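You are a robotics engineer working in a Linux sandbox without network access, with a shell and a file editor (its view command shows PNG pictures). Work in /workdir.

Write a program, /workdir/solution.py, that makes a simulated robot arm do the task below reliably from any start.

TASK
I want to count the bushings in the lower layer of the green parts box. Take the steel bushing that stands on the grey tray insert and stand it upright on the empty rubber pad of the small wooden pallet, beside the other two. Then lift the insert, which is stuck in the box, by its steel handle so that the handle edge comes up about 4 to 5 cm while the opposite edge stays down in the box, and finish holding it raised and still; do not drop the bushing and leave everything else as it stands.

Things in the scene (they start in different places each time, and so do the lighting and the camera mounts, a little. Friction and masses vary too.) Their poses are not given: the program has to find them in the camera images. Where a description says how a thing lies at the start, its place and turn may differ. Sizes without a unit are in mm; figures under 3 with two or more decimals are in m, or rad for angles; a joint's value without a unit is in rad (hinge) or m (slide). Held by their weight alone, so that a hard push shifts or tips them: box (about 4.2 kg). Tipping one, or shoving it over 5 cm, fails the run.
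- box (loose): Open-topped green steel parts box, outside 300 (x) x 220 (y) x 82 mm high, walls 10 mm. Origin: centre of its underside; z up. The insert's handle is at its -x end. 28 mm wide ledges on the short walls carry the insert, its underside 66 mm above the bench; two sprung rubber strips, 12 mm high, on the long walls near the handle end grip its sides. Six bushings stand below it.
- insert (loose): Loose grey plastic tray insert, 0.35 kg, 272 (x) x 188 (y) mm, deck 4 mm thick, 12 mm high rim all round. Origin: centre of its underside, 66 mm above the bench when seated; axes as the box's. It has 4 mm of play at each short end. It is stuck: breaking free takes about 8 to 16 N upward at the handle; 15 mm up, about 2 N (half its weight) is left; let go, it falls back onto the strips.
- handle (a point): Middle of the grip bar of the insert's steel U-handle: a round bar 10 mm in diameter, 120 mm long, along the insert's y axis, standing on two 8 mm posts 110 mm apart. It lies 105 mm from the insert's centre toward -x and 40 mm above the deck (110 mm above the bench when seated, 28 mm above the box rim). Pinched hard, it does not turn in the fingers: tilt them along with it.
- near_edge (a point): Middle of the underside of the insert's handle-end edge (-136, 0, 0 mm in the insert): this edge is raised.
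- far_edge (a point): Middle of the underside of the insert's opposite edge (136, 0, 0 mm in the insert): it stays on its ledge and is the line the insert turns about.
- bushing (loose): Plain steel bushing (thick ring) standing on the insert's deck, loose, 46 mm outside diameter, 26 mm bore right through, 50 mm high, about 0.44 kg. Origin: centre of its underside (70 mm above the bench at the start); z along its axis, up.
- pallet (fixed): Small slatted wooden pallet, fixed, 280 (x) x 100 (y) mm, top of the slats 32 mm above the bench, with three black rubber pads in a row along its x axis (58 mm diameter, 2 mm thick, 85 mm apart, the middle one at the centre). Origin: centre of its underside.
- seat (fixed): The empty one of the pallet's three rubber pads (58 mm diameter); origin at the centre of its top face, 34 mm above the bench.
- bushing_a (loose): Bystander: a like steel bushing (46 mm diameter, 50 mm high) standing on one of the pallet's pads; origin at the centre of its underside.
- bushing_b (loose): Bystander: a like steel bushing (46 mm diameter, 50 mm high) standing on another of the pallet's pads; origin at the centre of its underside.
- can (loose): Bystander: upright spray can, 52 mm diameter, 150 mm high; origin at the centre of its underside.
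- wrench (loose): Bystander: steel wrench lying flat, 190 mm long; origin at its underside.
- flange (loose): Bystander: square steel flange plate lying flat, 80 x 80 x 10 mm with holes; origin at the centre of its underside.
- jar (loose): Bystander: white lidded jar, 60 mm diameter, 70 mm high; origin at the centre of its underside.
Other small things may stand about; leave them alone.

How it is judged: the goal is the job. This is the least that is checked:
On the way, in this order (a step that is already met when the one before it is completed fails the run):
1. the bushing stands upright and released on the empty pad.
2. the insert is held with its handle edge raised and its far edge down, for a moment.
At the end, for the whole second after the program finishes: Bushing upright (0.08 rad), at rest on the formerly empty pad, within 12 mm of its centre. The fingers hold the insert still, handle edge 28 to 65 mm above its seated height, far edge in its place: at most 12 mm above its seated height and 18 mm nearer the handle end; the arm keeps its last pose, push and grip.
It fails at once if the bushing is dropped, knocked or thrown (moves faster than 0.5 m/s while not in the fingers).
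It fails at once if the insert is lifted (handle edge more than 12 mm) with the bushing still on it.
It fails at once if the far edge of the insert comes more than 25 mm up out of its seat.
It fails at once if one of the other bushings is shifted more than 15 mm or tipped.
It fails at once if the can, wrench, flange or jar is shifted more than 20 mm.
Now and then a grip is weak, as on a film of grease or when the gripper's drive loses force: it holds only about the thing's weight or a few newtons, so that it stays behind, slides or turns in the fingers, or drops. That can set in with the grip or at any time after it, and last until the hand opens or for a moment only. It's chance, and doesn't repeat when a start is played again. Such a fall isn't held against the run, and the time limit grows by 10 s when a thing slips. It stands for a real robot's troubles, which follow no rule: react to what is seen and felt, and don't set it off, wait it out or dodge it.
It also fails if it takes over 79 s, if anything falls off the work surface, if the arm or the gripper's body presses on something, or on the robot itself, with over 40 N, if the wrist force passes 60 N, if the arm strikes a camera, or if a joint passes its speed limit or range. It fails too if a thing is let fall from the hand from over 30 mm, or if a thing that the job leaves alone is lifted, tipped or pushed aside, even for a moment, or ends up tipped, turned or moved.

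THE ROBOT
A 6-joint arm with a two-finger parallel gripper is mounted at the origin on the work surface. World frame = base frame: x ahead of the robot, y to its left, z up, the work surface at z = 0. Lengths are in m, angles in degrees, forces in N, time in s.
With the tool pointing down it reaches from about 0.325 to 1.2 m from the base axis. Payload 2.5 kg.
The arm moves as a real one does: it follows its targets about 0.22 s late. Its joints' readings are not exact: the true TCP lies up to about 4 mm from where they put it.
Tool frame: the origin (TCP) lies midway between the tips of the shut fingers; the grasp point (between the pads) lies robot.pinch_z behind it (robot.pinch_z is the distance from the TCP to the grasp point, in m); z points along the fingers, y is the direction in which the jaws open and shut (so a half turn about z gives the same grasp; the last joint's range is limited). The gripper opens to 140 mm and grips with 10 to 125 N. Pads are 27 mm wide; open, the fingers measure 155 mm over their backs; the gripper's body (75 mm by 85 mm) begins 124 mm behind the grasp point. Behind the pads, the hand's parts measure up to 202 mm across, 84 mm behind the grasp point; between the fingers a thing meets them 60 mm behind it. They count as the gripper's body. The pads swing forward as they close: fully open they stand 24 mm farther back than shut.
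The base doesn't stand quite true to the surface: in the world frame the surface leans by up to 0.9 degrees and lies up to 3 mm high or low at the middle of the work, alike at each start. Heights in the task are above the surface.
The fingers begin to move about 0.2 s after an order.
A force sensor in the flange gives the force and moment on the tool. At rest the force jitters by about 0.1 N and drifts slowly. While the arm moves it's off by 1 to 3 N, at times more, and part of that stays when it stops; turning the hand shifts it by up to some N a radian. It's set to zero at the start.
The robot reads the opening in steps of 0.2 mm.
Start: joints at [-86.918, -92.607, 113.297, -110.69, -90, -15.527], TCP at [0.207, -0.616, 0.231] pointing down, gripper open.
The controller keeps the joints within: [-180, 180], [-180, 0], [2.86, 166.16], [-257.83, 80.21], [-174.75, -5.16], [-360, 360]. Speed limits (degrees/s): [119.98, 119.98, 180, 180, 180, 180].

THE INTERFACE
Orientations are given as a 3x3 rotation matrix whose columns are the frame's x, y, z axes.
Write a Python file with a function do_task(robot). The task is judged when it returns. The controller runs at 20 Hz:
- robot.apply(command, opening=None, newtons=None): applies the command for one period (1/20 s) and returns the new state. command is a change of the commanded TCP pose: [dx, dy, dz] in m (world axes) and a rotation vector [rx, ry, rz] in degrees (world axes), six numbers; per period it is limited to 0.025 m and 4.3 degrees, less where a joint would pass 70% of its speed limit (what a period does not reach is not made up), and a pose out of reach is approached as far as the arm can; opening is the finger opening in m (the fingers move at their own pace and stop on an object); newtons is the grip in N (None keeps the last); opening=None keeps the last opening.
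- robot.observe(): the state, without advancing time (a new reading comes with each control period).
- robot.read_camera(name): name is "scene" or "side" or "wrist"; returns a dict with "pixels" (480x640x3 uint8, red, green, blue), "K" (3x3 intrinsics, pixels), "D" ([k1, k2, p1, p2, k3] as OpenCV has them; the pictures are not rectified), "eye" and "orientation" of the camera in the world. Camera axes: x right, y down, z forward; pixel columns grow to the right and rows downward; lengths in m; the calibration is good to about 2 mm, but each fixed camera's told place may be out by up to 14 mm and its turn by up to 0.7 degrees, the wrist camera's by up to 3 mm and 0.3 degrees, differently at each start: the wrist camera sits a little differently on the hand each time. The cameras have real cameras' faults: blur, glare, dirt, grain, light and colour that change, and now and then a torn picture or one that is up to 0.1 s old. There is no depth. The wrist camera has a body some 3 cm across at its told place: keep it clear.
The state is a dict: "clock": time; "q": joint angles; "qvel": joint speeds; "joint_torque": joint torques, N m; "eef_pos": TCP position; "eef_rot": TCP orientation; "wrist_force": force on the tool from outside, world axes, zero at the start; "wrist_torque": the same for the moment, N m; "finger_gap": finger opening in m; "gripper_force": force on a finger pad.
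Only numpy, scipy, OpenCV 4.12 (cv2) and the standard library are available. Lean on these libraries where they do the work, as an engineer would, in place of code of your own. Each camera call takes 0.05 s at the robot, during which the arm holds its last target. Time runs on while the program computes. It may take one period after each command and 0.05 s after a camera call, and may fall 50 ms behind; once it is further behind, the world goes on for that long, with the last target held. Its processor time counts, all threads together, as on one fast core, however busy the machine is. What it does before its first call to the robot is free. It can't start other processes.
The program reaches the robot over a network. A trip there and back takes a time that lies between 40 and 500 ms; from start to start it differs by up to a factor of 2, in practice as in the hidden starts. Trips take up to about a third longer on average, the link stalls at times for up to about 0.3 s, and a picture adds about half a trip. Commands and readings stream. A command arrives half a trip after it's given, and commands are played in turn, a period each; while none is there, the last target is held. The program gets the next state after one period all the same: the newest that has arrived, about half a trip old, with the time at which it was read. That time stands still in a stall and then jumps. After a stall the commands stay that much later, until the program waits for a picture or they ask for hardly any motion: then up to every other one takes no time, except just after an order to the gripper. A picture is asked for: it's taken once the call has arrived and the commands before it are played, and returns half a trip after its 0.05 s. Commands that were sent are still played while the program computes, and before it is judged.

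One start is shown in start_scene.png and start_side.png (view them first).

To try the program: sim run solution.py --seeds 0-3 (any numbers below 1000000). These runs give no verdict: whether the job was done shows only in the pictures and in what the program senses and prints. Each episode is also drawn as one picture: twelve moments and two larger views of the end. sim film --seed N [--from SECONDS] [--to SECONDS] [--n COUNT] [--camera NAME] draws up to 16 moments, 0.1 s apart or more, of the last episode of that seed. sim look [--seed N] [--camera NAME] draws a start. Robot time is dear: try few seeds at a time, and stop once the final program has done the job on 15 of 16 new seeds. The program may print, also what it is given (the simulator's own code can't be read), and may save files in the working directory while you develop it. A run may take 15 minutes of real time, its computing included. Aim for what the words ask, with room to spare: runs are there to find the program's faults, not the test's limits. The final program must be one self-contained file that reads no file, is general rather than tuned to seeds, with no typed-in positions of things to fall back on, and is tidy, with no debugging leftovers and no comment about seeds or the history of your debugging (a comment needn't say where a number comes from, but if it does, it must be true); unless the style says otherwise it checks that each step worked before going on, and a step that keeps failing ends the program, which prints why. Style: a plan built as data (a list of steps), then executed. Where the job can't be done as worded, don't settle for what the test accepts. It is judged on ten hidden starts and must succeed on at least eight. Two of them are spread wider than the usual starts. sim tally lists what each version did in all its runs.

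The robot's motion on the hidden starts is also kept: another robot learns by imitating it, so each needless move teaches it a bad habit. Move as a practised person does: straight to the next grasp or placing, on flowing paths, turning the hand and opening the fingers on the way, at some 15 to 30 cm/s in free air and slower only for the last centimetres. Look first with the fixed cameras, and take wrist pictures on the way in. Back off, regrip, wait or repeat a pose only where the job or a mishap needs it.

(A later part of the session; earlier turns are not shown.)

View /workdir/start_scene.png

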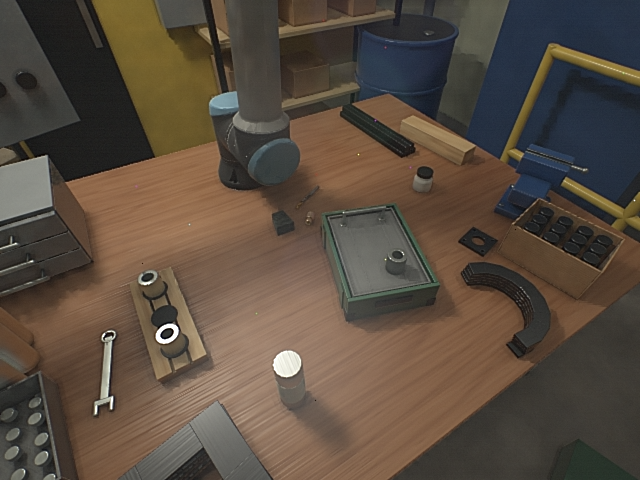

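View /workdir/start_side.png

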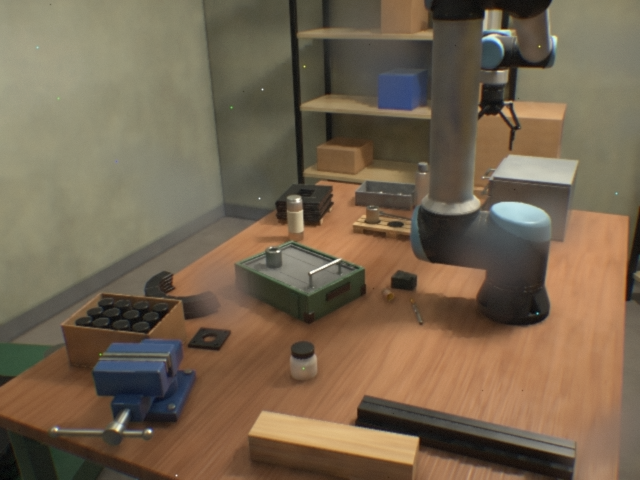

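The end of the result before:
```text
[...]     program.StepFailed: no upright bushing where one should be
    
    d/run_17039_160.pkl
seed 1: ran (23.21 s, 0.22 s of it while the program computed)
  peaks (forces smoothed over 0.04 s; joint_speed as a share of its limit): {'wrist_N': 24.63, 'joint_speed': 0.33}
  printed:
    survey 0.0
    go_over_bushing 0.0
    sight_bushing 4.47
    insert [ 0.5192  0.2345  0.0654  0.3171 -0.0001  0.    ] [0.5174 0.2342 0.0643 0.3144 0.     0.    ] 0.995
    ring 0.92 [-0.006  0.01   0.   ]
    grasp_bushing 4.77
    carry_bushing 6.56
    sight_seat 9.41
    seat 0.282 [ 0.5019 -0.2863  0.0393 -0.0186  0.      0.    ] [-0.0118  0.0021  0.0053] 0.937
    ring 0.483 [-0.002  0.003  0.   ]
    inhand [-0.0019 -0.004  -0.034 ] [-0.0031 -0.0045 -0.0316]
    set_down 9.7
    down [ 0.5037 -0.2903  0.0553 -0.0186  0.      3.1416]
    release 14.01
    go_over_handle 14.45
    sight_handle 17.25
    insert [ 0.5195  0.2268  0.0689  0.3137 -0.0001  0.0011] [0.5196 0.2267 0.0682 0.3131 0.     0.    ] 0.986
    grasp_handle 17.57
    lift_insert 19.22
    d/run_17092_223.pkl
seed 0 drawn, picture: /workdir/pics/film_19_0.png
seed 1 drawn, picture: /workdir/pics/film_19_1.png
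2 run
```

```bash
cd /workdir; cat > show.py <<'E'
import pickle,sys,cv2,numpy as np
np.set_printoptions(precision=4,suppress=True,linewidth=170)
L=pickle.load(open(sys.argv[1],'rb'))
t0,t1=float(sys.argv[2]),float(sys.argv[3]); k=int(sys.argv[4]) if len(sys.argv)>4 else 1
for i,(s,p,o) in enumerate(L['states']):
    for j,m in L['msg']:
        if j==i and t0<s['clock']<t1: print('#',m[:80])
    if t0<s['clock']<t1 and i%k==0: print('%.2f'%s['clock'],p,((s['eef_pos']-p)*1e3).round(1),s['wrist_force'].round(1),round(s['finger_gap']*1e3,1),round(s['gripper_force'],1),o if o is not None else '')
E
python3 show.py d/run_17092_223.pkl 5.6 8 2;python3 show.py d/run_17092_223.pkl 10.4 15 2; python3 show.py d/run_17092_223.pkl 18.2 25 2; python3 -c "
import pickle,cv2,numpy as np
A=pickle.load(open('d/run_17039_160.pkl','rb'))['shots'];B=pickle.load(open('d/run_17092_223.pkl','rb'))['shots']
P=[s[1]['pixels'] for s in (A[3],B[3],B[4],B[5],B[6],B[7])]
cv2.imwrite('o.png',np.vstack([np.hstack(P[:3]),np.hstack(P[3:])])[...,::-1])"
```

View /workdir/o.png

View /workdir/pics/film_19_1.png

```text
5.67 [0.5594 0.2698 0.0917] [ 1.3 -1.3 41. ] [1.4 8.5 0.2] 78.0 0.0 
5.77 [0.5594 0.2698 0.0872] [ 0.7 -0.5 32.2] [ 1.2  9.3 -0.1] 78.0 0.0 
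5.87 [0.5594 0.2698 0.0856] [ 0.4 -0.2 21.8] [1.7 9.  0. ] 78.0 0.0 
5.97 [0.5594 0.2698 0.0855] [ 0.1 -0.1 12.4] [ 0.3  8.9 -0.5] 78.0 0.0 0.0
6.05 [0.5594 0.2698 0.0855] [-0.  -0.1  6.9] [1.8 8.6 0.3] 78.0 0.0 
6.17 [0.5594 0.2698 0.0855] [-0.1 -0.   2.5] [ 1.2  8.7 -0.1] 78.0 0.0 
6.26 [0.5594 0.2698 0.0855] [-0.1 -0.   1.1] [1.  9.3 0.2] 78.0 0.0 
6.37 [0.5594 0.2698 0.0855] [-0.  -0.   0.4] [ 0.9  8.9 -0.2] 55.6 0.0 
6.47 [0.5594 0.2698 0.0855] [0.4 0.1 0.6] [-0.   9.5  6.8] 43.7 35.7 
6.56 [0.5594 0.2698 0.0855] [0.4 0.1 0.6] [-0.7  8.8  8.7] 43.7 35.8 
# carry_bushing 6.56
6.66 [0.5594 0.2698 0.0862] [ 0.4  0.1 -0.2] [-1.3  8.9  9.1] 43.7 35.8 
6.76 [0.5594 0.2697 0.0917] [ 0.5  0.2 -5.7] [-1.4  9.   9.5] 43.7 35.8 
6.87 [0.5594 0.2692 0.1064] [  0.5   0.7 -20.4] [0.6 9.5 5.5] 43.7 35.6 
6.97 [0.5591 0.266  0.1293] [  0.1   3.8 -42.8] [ 1.1  9.2 -4.7] 43.7 34.8 
7.06 [0.5583 0.2564 0.1532] [  0.5  13.1 -63.1] [ 1.5  8.8 -6.3] 43.7 34.9 
7.16 [0.5569 0.2385 0.1713] [  1.9  30.5 -70.8] [ 0.7 10.6 -6.5] 43.7 34.9 
7.27 [0.5549 0.2142 0.1811] [  4.   51.9 -61.5] [ 1.5  8.9 -5.7] 43.7 34.9 
7.37 [0.5526 0.187  0.1844] [  6.1  71.5 -44.1] [ 0.6 10.  -3.5] 43.7 34.9 
7.47 [0.5503 0.1591 0.185 ] [  7.6  85.3 -26.1] [ 2.3  9.6 -2.1] 43.7 34.9 
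7.57 [0.5481 0.1312 0.185 ] [  8.4  92.9 -13.1] [ 0.8  9.5 -3.6] 43.7 34.9 
7.66 [0.5458 0.1033 0.185 ] [ 8.9 98.6 -6.2] [ 0.4  8.4 -3. ] 43.7 34.9 
7.76 [0.5435 0.0754 0.185 ] [  9.  100.2  -2.6] [ 1.7  7.4 -2.2] 43.7 34.9 
7.86 [0.5412 0.0475 0.185 ] [  9.  100.9  -1.2] [ 0.9  9.3 -4.6] 43.7 34.9 
7.96 [0.5389 0.0196 0.185 ] [  9.  101.2  -0.6] [ 2.5  9.9 -3.7] 43.7 34.9 
10.51 [ 0.5037 -0.2903  0.06  ] [ 1.4  0.4 31.6] [ 3.   6.3 -4.2] 43.7 34.9 
10.61 [ 0.5037 -0.2903  0.0593] [ 0.5  0.3 20.3] [ 3.   6.9 -5. ] 43.7 34.9 
10.71 [ 0.5037 -0.2903  0.0593] [-0.   0.3 10.8] [ 2.2  6.7 -4.2] 43.7 34.9 
10.81 [ 0.5037 -0.2903  0.0593] [-0.3  0.4  4.7] [ 1.9  7.3 -4.8] 43.7 34.9 
10.90 [ 0.5037 -0.2903  0.0593] [-0.3  0.4  1.9] [ 2.6  7.2 -4. ] 43.7 34.9 
11.01 [ 0.5037 -0.2903  0.0593] [-0.3  0.3  0.5] [ 2.2  7.  -4.3] 43.7 34.9 
# down [ 0.5037 -0.2903  0.0553 -0.0186  0.      3.1416]
11.11 [ 0.5037 -0.2903  0.0592] [-0.3  0.3  0. ] [ 2.5  7.3 -4. ] 43.7 34.9 
11.21 [ 0.5037 -0.2903  0.0588] [-0.3  0.3  0.3] [ 2.4  7.  -3.9] 43.7 34.9 
11.31 [ 0.5037 -0.2903  0.0583] [-0.3  0.3  0.7] [ 2.4  7.1 -4.1] 43.7 34.9 
11.41 [ 0.5037 -0.2903  0.0578] [-0.3  0.3  1.1] [ 2.6  7.  -4.4] 43.7 34.9 
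11.51 [ 0.5037 -0.2903  0.0573] [-0.3  0.3  1.3] [ 2.6  6.9 -4.1] 43.7 34.9 
11.60 [ 0.5037 -0.2903  0.0568] [-0.3  0.3  1.5] [ 2.3  7.2 -4. ] 43.7 34.9 
11.70 [ 0.5037 -0.2903  0.0563] [-0.3  0.3  1.5] [ 2.3  6.8 -4.2] 43.7 34.9 
11.80 [ 0.5037 -0.2903  0.0558] [-0.3  0.3  1.5] [ 2.3  6.9 -4.2] 43.7 34.9 
11.91 [ 0.5037 -0.2903  0.0553] [-0.3  0.3  1.5] [ 2.4  7.  -3.9] 43.7 34.9 
12.01 [ 0.5037 -0.2903  0.0548] [-0.3  0.3  1.5] [ 2.6  6.5 -4.1] 43.7 34.9 
12.11 [ 0.5037 -0.2903  0.0543] [-0.3  0.3  1.5] [ 2.3  6.6 -4.2] 43.7 34.9 
12.20 [ 0.5037 -0.2903  0.0538] [-0.3  0.3  1.5] [ 2.4  7.1 -4.2] 43.7 34.9 
12.31 [ 0.5037 -0.2903  0.0533] [-0.3  0.3  1.5] [ 2.4  7.  -4. ] 43.7 34.9 
12.41 [ 0.5037 -0.2903  0.0528] [-0.3  0.3  1.5] [ 2.1  6.8 -3.6] 43.7 34.9 
12.51 [ 0.5037 -0.2903  0.0523] [-0.3  0.3  1.5] [ 2.2  7.  -3.5] 43.7 34.9 
12.61 [ 0.5037 -0.2903  0.0518] [-0.3  0.3  1.5] [ 2.2  7.2 -3.6] 43.7 34.9 
12.71 [ 0.5037 -0.2903  0.0513] [-0.3  0.3  1.5] [ 2.3  6.9 -3.2] 43.7 34.9 
12.81 [ 0.5037 -0.2903  0.0508] [-0.3  0.3  1.5] [ 2.1  7.3 -3.7] 43.7 34.9 
12.90 [ 0.5037 -0.2903  0.0503] [-0.3  0.3  1.5] [ 2.6  7.3 -3.7] 43.7 34.9 
13.00 [ 0.5037 -0.2903  0.0498] [-0.3  0.3  1.5] [ 2.3  6.7 -3.6] 43.7 34.9 
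13.10 [ 0.5037 -0.2903  0.0493] [-0.3  0.3  1.5] [ 2.3  7.  -3.8] 43.7 34.9 
13.21 [ 0.5037 -0.2903  0.0488] [-0.3  0.3  1.5] [ 2.2  7.  -3.4] 43.7 34.9 
13.31 [ 0.5037 -0.2903  0.0483] [-0.3  0.3  1.5] [ 2.5  7.2 -3.8] 43.7 34.9 
13.41 [ 0.5037 -0.2903  0.0478] [-0.3  0.3  1.5] [ 2.2  6.8 -3.9] 43.7 34.9 
13.51 [ 0.5037 -0.2903  0.0474] [-0.3  0.3  1.4] [ 2.3  7.2 -3.4] 43.7 34.9 
13.59 [ 0.5037 -0.2903  0.0473] [-0.3  0.3  1.1] [ 2.5  6.8 -3.7] 43.7 34.9 
13.70 [ 0.5037 -0.2903  0.0473] [-0.3  0.3  0.5] [ 2.3  7.1 -4.2] 43.7 34.9 
13.80 [ 0.5037 -0.2903  0.0473] [-0.3  0.3  0.1] [ 2.5  7.1 -4.1] 43.7 34.9 
13.90 [ 0.5037 -0.2903  0.0473] [-0.3  0.3 -0.2] [ 2.4  7.3 -4.1] 43.7 34.9 
14.01 [ 0.5037 -0.2903  0.0473] [-0.3  0.3 -0.3] [ 2.4  7.2 -4.2] 43.7 34.9 
# release 14.01
14.10 [ 0.5037 -0.2903  0.0473] [-0.3  0.3 -0.3] [ 2.1  7.4 -4. ] 43.7 34.9 
14.21 [ 0.5037 -0.2903  0.0473] [-0.3  0.3 -0.3] [ 2.3  7.3 -4. ] 43.7 34.9 
14.30 [ 0.5037 -0.2903  0.0473] [-0.3  0.3 -0.3] [ 2.5  7.2 -4.1] 43.7 34.9 
14.40 [ 0.5037 -0.2903  0.0473] [-0.2  0.3 -0.3] [2.4 7.3 0.6] 49.6 0.0 
# go_over_handle 14.45
14.50 [ 0.5037 -0.2903  0.0474] [-0.   0.  -0.2] [2.2 7.5 0.1] 74.5 0.0 
14.61 [ 0.5037 -0.2903  0.0496] [-0.   0.  -2.3] [2.  7.3 0.2] 78.0 0.0 
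14.70 [ 0.5037 -0.2903  0.0566] [-0.   0.  -9.3] [2.6 7.3 0.1] 78.0 0.0 
14.80 [ 0.5037 -0.2903  0.0685] [ -0.   0. -21.] [ 2.2  7.3 -0.3] 78.0 0.0 
14.90 [ 0.5037 -0.2903  0.0841] [ -0.1   0.1 -35.1] [ 2.2  7.2 -0.7] 78.0 0.0 
18.23 [0.4234 0.1956 0.1027] [-1.2  2.4 40. ] [-7.7 10.   1.3] 40.0 0.0 
18.32 [0.4234 0.1956 0.097 ] [-0.5  1.3 34.5] [-6.8 10.6  0. ] 40.0 0.0 
18.43 [0.4234 0.1956 0.0937] [-0.1  0.5 24.9] [-7.5 10.3  0.3] 40.0 0.0 
18.52 [0.4234 0.1956 0.0929] [ 0.   0.2 16.1] [-7.8 10.4  0.7] 40.0 0.0 
18.62 [0.4234 0.1956 0.0928] [-0.   0.1  8.8] [-7.6  9.7 -0.3] 40.0 0.0 0.0
18.73 [0.4234 0.1956 0.0928] [-0.1  0.   4.1] [-7.3  9.6  0.1] 40.0 0.0 
18.82 [0.4234 0.1956 0.0928] [-0.1  0.   1.9] [-7.4  9.9  0. ] 40.0 0.0 
18.93 [0.4234 0.1956 0.0928] [-0.1  0.   0.7] [-7.2 10.1  0.4] 40.0 0.0 
19.02 [0.4234 0.1956 0.0928] [-0.   0.   0.3] [-7.3  9.8  0.3] 19.7 0.0 
19.12 [0.4234 0.1956 0.0928] [-0.1 -0.1  0.3] [-20.6   6.8  18.4] 5.8 79.7 
19.22 [0.4234 0.1956 0.0928] [-0.1 -0.1  0.3] [-21.    6.6  19.5] 5.8 79.7 
# lift_insert 19.22
19.32 [0.4235 0.1956 0.0931] [-0.2 -0.1  0. ] [-21.5   6.7  20. ] 5.8 79.8 
19.42 [0.4236 0.1957 0.0946] [-0.3 -0.2 -1.5] [-21.5   6.7  20.1] 5.8 79.8 
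19.52 [0.4239 0.1958 0.0973] [-0.6 -0.2 -4.1] [-20.7   6.5  18.4] 5.8 79.7 
19.61 [0.4243 0.1959 0.1003] [-1.1 -0.3 -7.1] [-16.3   7.5   9. ] 5.8 78.8 
19.73 [0.4247 0.196  0.1033] [-1.8 -0.4 -9.7] [ -4.6  10.7 -13.6] 5.6 77.9 
19.82 [0.4252 0.1962 0.1069] [ -2.4  -0.5 -11.6] [ -5.6   9.9 -13.6] 5.6 77.9 
19.92 [0.4259 0.1964 0.1114] [ -3.   -0.7 -13.9] [ -6.9   9.7 -13.4] 5.6 77.9 
20.01 [0.4268 0.1967 0.1163] [ -3.6  -0.9 -16.3] [ -7.5   9.7 -13.8] 5.6 78.0 
20.12 [0.4278 0.197  0.1212] [ -4.1  -1.  -17.3] [ -8.5   9.8 -13. ] 5.6 78.0 
20.23 [0.4289 0.1974 0.126 ] [ -4.3  -1.2 -17.9] [-7.2 10.9 -1.7] 5.6 79.2 
20.32 [0.4298 0.1977 0.1298] [ -3.7  -1.2 -16.7] [-7.3 10.1 -2.5] 5.6 79.1 
20.42 [0.4303 0.1978 0.1315] [ -3.3  -1.  -14.1] [-7.  10.7 -2.7] 5.6 79.2 
20.52 [0.4303 0.1978 0.1317] [-2.2 -0.7 -9.2] [-7.  10.6 -1.8] 5.6 79.2 
20.62 [0.4303 0.1978 0.1317] [-1.3 -0.4 -5.2] [-8.6  9.5 -1.8] 5.6 79.2 
20.72 [0.4303 0.1978 0.1317] [-0.8 -0.2 -2.6] [-8.9 10.1 -1.1] 5.6 79.2 
20.82 [0.4303 0.1978 0.1317] [-0.5 -0.1 -1.2] [-9.  10.2 -1.4] 5.6 79.2 
20.92 [0.4303 0.1978 0.1317] [-0.4 -0.  -0.7] [-9.  10.1 -2. ] 5.6 79.2 
21.02 [0.4303 0.1978 0.1317] [-0.4 -0.  -0.4] [-8.4 10.2 -1.9] 5.6 79.2
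```

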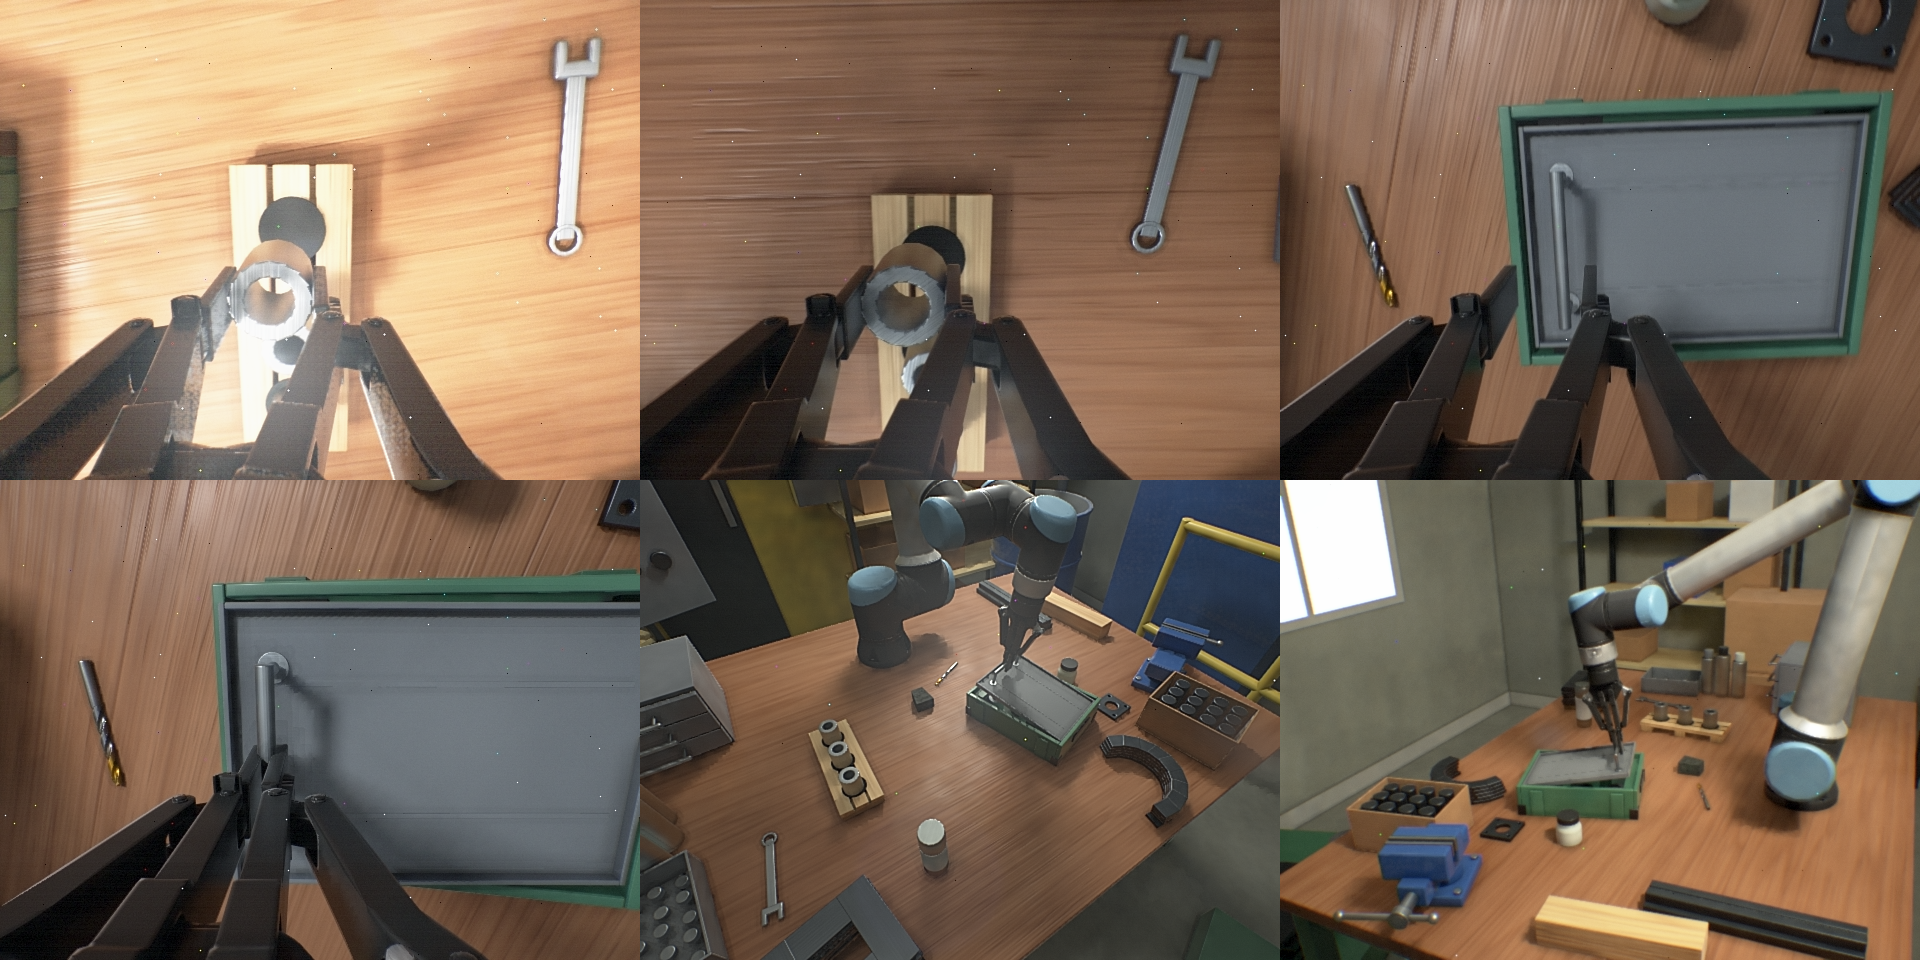

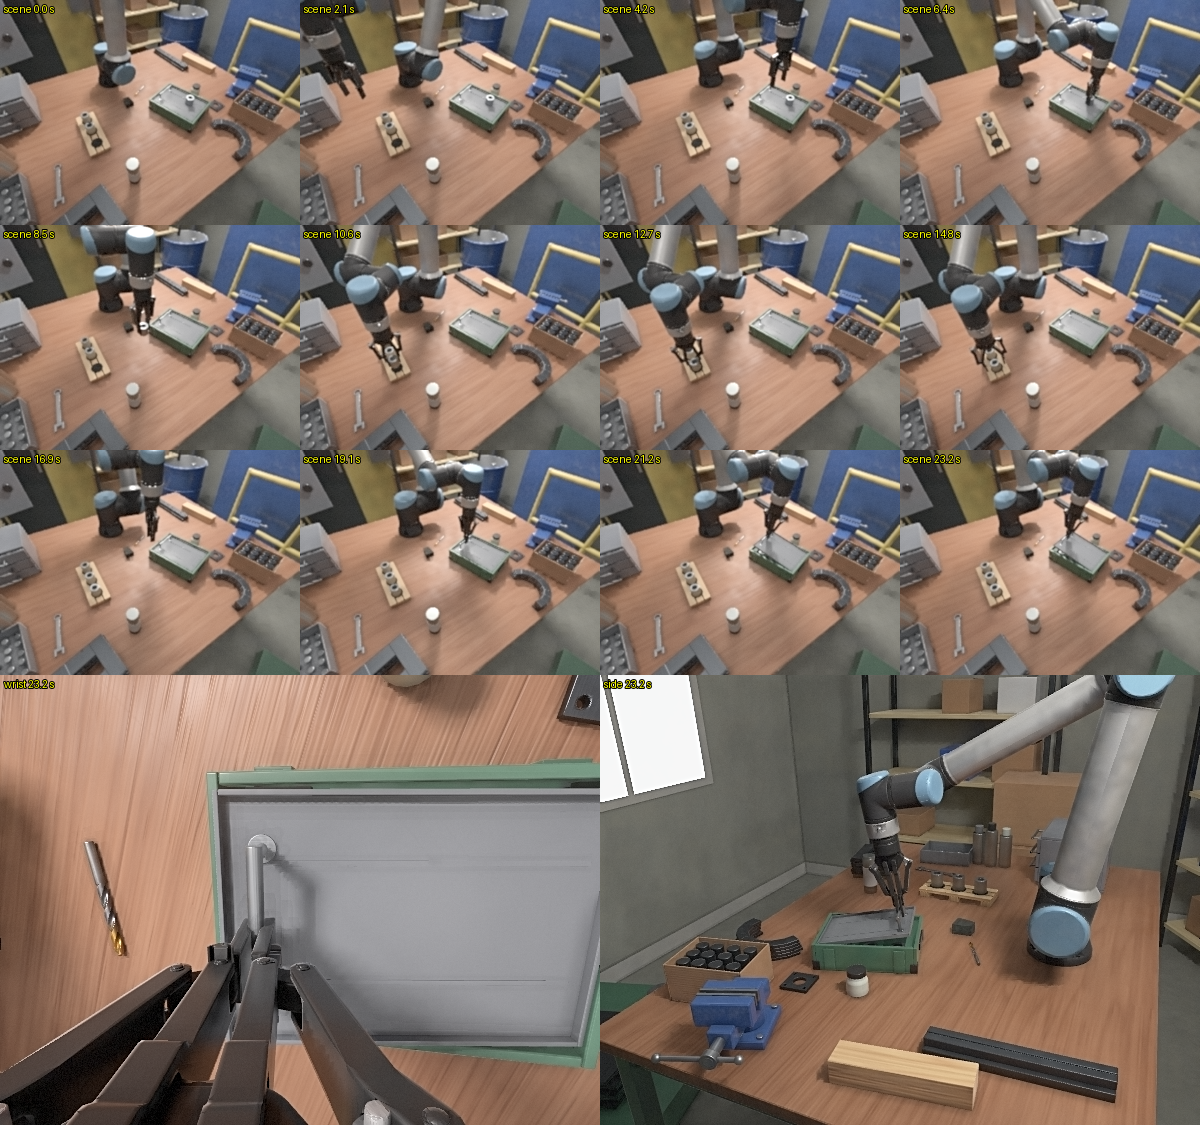

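```bash
cd /workdir; cat > off.py <<'E'
import pickle,glob,time
exec(open('vision.py').read()+open('motion.py').read())
np.set_printoptions(precision=4,suppress=True,linewidth=170)
def dbg(*a): print('     ',*a)
class Fake:
    def __init__(s,L): s.L=L; s.i=1
    def observe(s): return s.L['shots'][s.i][2]
    def read_camera(s,n): return s.L['shots'][s.i][1]
def wv(L,i,holding=False):
    f=Fake(L); a=Arm(f); a.learn_mount(); f.i=i; return a.wrist_view(holding)
E
cat > t3.py <<'E'
from off import *
for f in sorted(glob.glob('d/scout*')):
    L=pickle.load(open(f,'rb')); S=[View(s[1]) for s in L['shots']]
    b,top=find_box(S[0])
    for v in S[4::2]:
        i=fit_insert(v,b); top[2]=i[2]+.054; q=fit_ring(v,top,.04)
        for r,fa in ((BUSH_RADIUS,ANY),(BORE_RADIUS,DARK)):
            p,fo,n,t=v.match(circle((0,0,0),r,fa),pose_of(q),3); m=((fo-v.project(q+p))*n).sum(1)
            print(r,np.median(m[t>.5])*np.linalg.norm(q-v.eye)/388*1e3)
for f in sorted(glob.glob('d/run*')):
    L=pickle.load(open(f,'rb'))
    for i in range(2,len(L['shots'])):
        if L['shots'][i][0]=='wrist': print('lag',wv(L,i)[1][:3]-L['states'][L['shots'][i][3]-1][1])
    v,p=wv(L,3); v.hidden=None
    for st in (.001,.0015):
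        print([(round(s,2),to_local(p,q).round(3).tolist()) for d in (.042,.038,.034,.03,.026,.018) for s,q in Map(v,to_world(p,(0,0,-d)),.033,st).find(RING_EDGES)])
v,p=wv(L,5); ins=np.array([0.5195 , 0.2268 , 0.0689 , 0.3137,0,0])
hinge=pose_of(to_world(ins,(.136,0,0)),ins[3])
for h in np.arange(0,.06,.005):
    t=np.arcsin(h/.272); g=hinge+(0,0,0,0,t,0); g[:3]=to_world(g,(-.136,0,0))
    r=v.fit(INSERT_EDGES,g,(.002,.002,.003,.01,.02,0),(4,3,2))
    print(round(h,3),round(v.support(INSERT_EDGES,g,2),2),round(v.support(INSERT_EDGES,r),2),to_local(ins,to_world(r,[(-.136,0,0),(.136,0,0)])).ravel())
E
python3 t3.py
```

```text
      insert [ 0.5123  0.2139  0.0688  0.2496 -0.0038  0.0005] [0.5126 0.2142 0.0681 0.2501 0.     0.    ] 0.8531684840184397
      ring 0.8516128063201904 [ 0.007 -0.007  0.   ]
0.023 -1.3509513574338707
0.013 0.3859861021239758
      insert [ 0.5145  0.212   0.0684  0.2491 -0.002   0.0066] [0.5146 0.212  0.0676 0.2487 0.     0.    ] 0.9230769049052368
      ring 0.7179126739501953 [ 0.007 -0.01   0.   ]
0.023 -0.9963165917278157
0.013 0.3985266366911435
      insert [ 0.5565  0.2079  0.0705 -0.3226 -0.0002  0.0009] [ 0.5564  0.2081  0.0699 -0.3234  0.      0.    ] 0.8139641177510332
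      ring 0.9233945608139038 [-0.002  0.006  0.   ]
0.023 -0.7777827946602147
0.013 0.3888913973301051
      insert [ 0.5529  0.2038  0.0697 -0.3224 -0.001   0.0025] [ 0.5529  0.204   0.0688 -0.3231  0.      0.    ] 0.9141336108915586
      ring 0.7748401165008545 [-0.006  0.003  0.   ]
0.023 -0.9418691743637023
0.013 0.3767476697454736
      insert [ 0.5475  0.1453  0.0694 -0.1102 -0.0018  0.0007] [ 0.5475  0.1456  0.0683 -0.1094  0.      0.    ] 0.8323466911292636
      ring 0.8694635629653931 [-0.014  0.     0.   ]
0.023 -0.9813557132910364
0.013 0.3925422853164041
      insert [ 0.5492  0.1414  0.0695 -0.1106 -0.0011  0.0021] [ 0.5492  0.1417  0.0686 -0.1089  0.      0.    ] 0.8962786416736181
      ring 0.8584119081497192 [-0.014 -0.003  0.   ]
0.023 -1.110983890781499
0.013 0.37032796359384407
lag [-0.0024 -0.0055  0.0092]
lag [0.0011 0.0059 0.0115]
[(0.27, [0.003, 0.001, -0.042]), (0.32, [0.002, 0.001, -0.038]), (0.36, [0.0, 0.001, -0.034]), (0.39, [-0.001, 0.0, -0.03]), (0.4, [-0.002, -0.001, -0.026]), (0.38, [-0.005, -0.001, -0.018])]
[(0.26, [0.009, 0.008, -0.042]), (0.26, [0.002, 0.001, -0.038]), (0.29, [0.0, 0.001, -0.034]), (0.31, [-0.001, 0.0, -0.03]), (0.33, [-0.001, 0.0, -0.026]), (0.31, [-0.005, -0.001, -0.018])]
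lag [-0.0026 -0.0071  0.0115]
lag [0.0004 0.0062 0.0117]
lag [ 0.0022 -0.0104  0.0053]
lag [-0.0003 -0.     -0.0003]
[(0.43, [0.001, -0.002, -0.042]), (0.48, [-0.0, -0.003, -0.038]), (0.48, [-0.002, -0.003, -0.034]), (0.5, [-0.004, -0.004, -0.03]), (0.45, [-0.006, -0.005, -0.026]), (0.39, [-0.008, -0.004, -0.018])]
[(0.37, [0.001, -0.003, -0.042]), (0.4, [-0.002, -0.003, -0.038]), (0.38, [-0.003, -0.003, -0.034]), (0.43, [-0.005, -0.003, -0.03]), (0.42, [-0.006, -0.003, -0.026]), (0.36, [-0.009, -0.004, -0.018])]
0.0 0.17 0.95 [-0.1345  0.0038 -0.0007  0.1375  0.0003 -0.0006]
0.005 0.21 0.93 [-0.133   0.0034  0.0037  0.1389  0.0003 -0.0008]
0.01 0.21 0.85 [-0.1318  0.0031  0.0083  0.1401  0.0002 -0.0006]
0.015 0.24 0.72 [-0.1342  0.0026  0.0139  0.1374  0.0003 -0.0004]
0.02 0.24 0.71 [-0.1351  0.0021  0.0203  0.1361  0.0004 -0.    ]
0.025 0.29 0.98 [-0.1369  0.0016  0.0271  0.1338  0.0003  0.    ]
0.03 0.81 1.0 [-0.1353  0.0012  0.0315  0.1349  0.0003  0.0001]
0.035 1.0 1.0 [-0.1337  0.0009  0.0355  0.1359  0.0003 -0.0002]
0.04 0.9 1.0 [-0.1322  0.0005  0.0393  0.1369  0.0004 -0.0007]
0.045 0.72 1.0 [-0.1307  0.0003  0.0435  0.1377  0.0002 -0.0007]
0.05 0.72 0.74 [-0.1323 -0.0003  0.0509  0.1351  0.0002  0.0007]
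0.055 0.76 0.73 [-0.1307 -0.0007  0.0552  0.1357  0.0002  0.0003]
```

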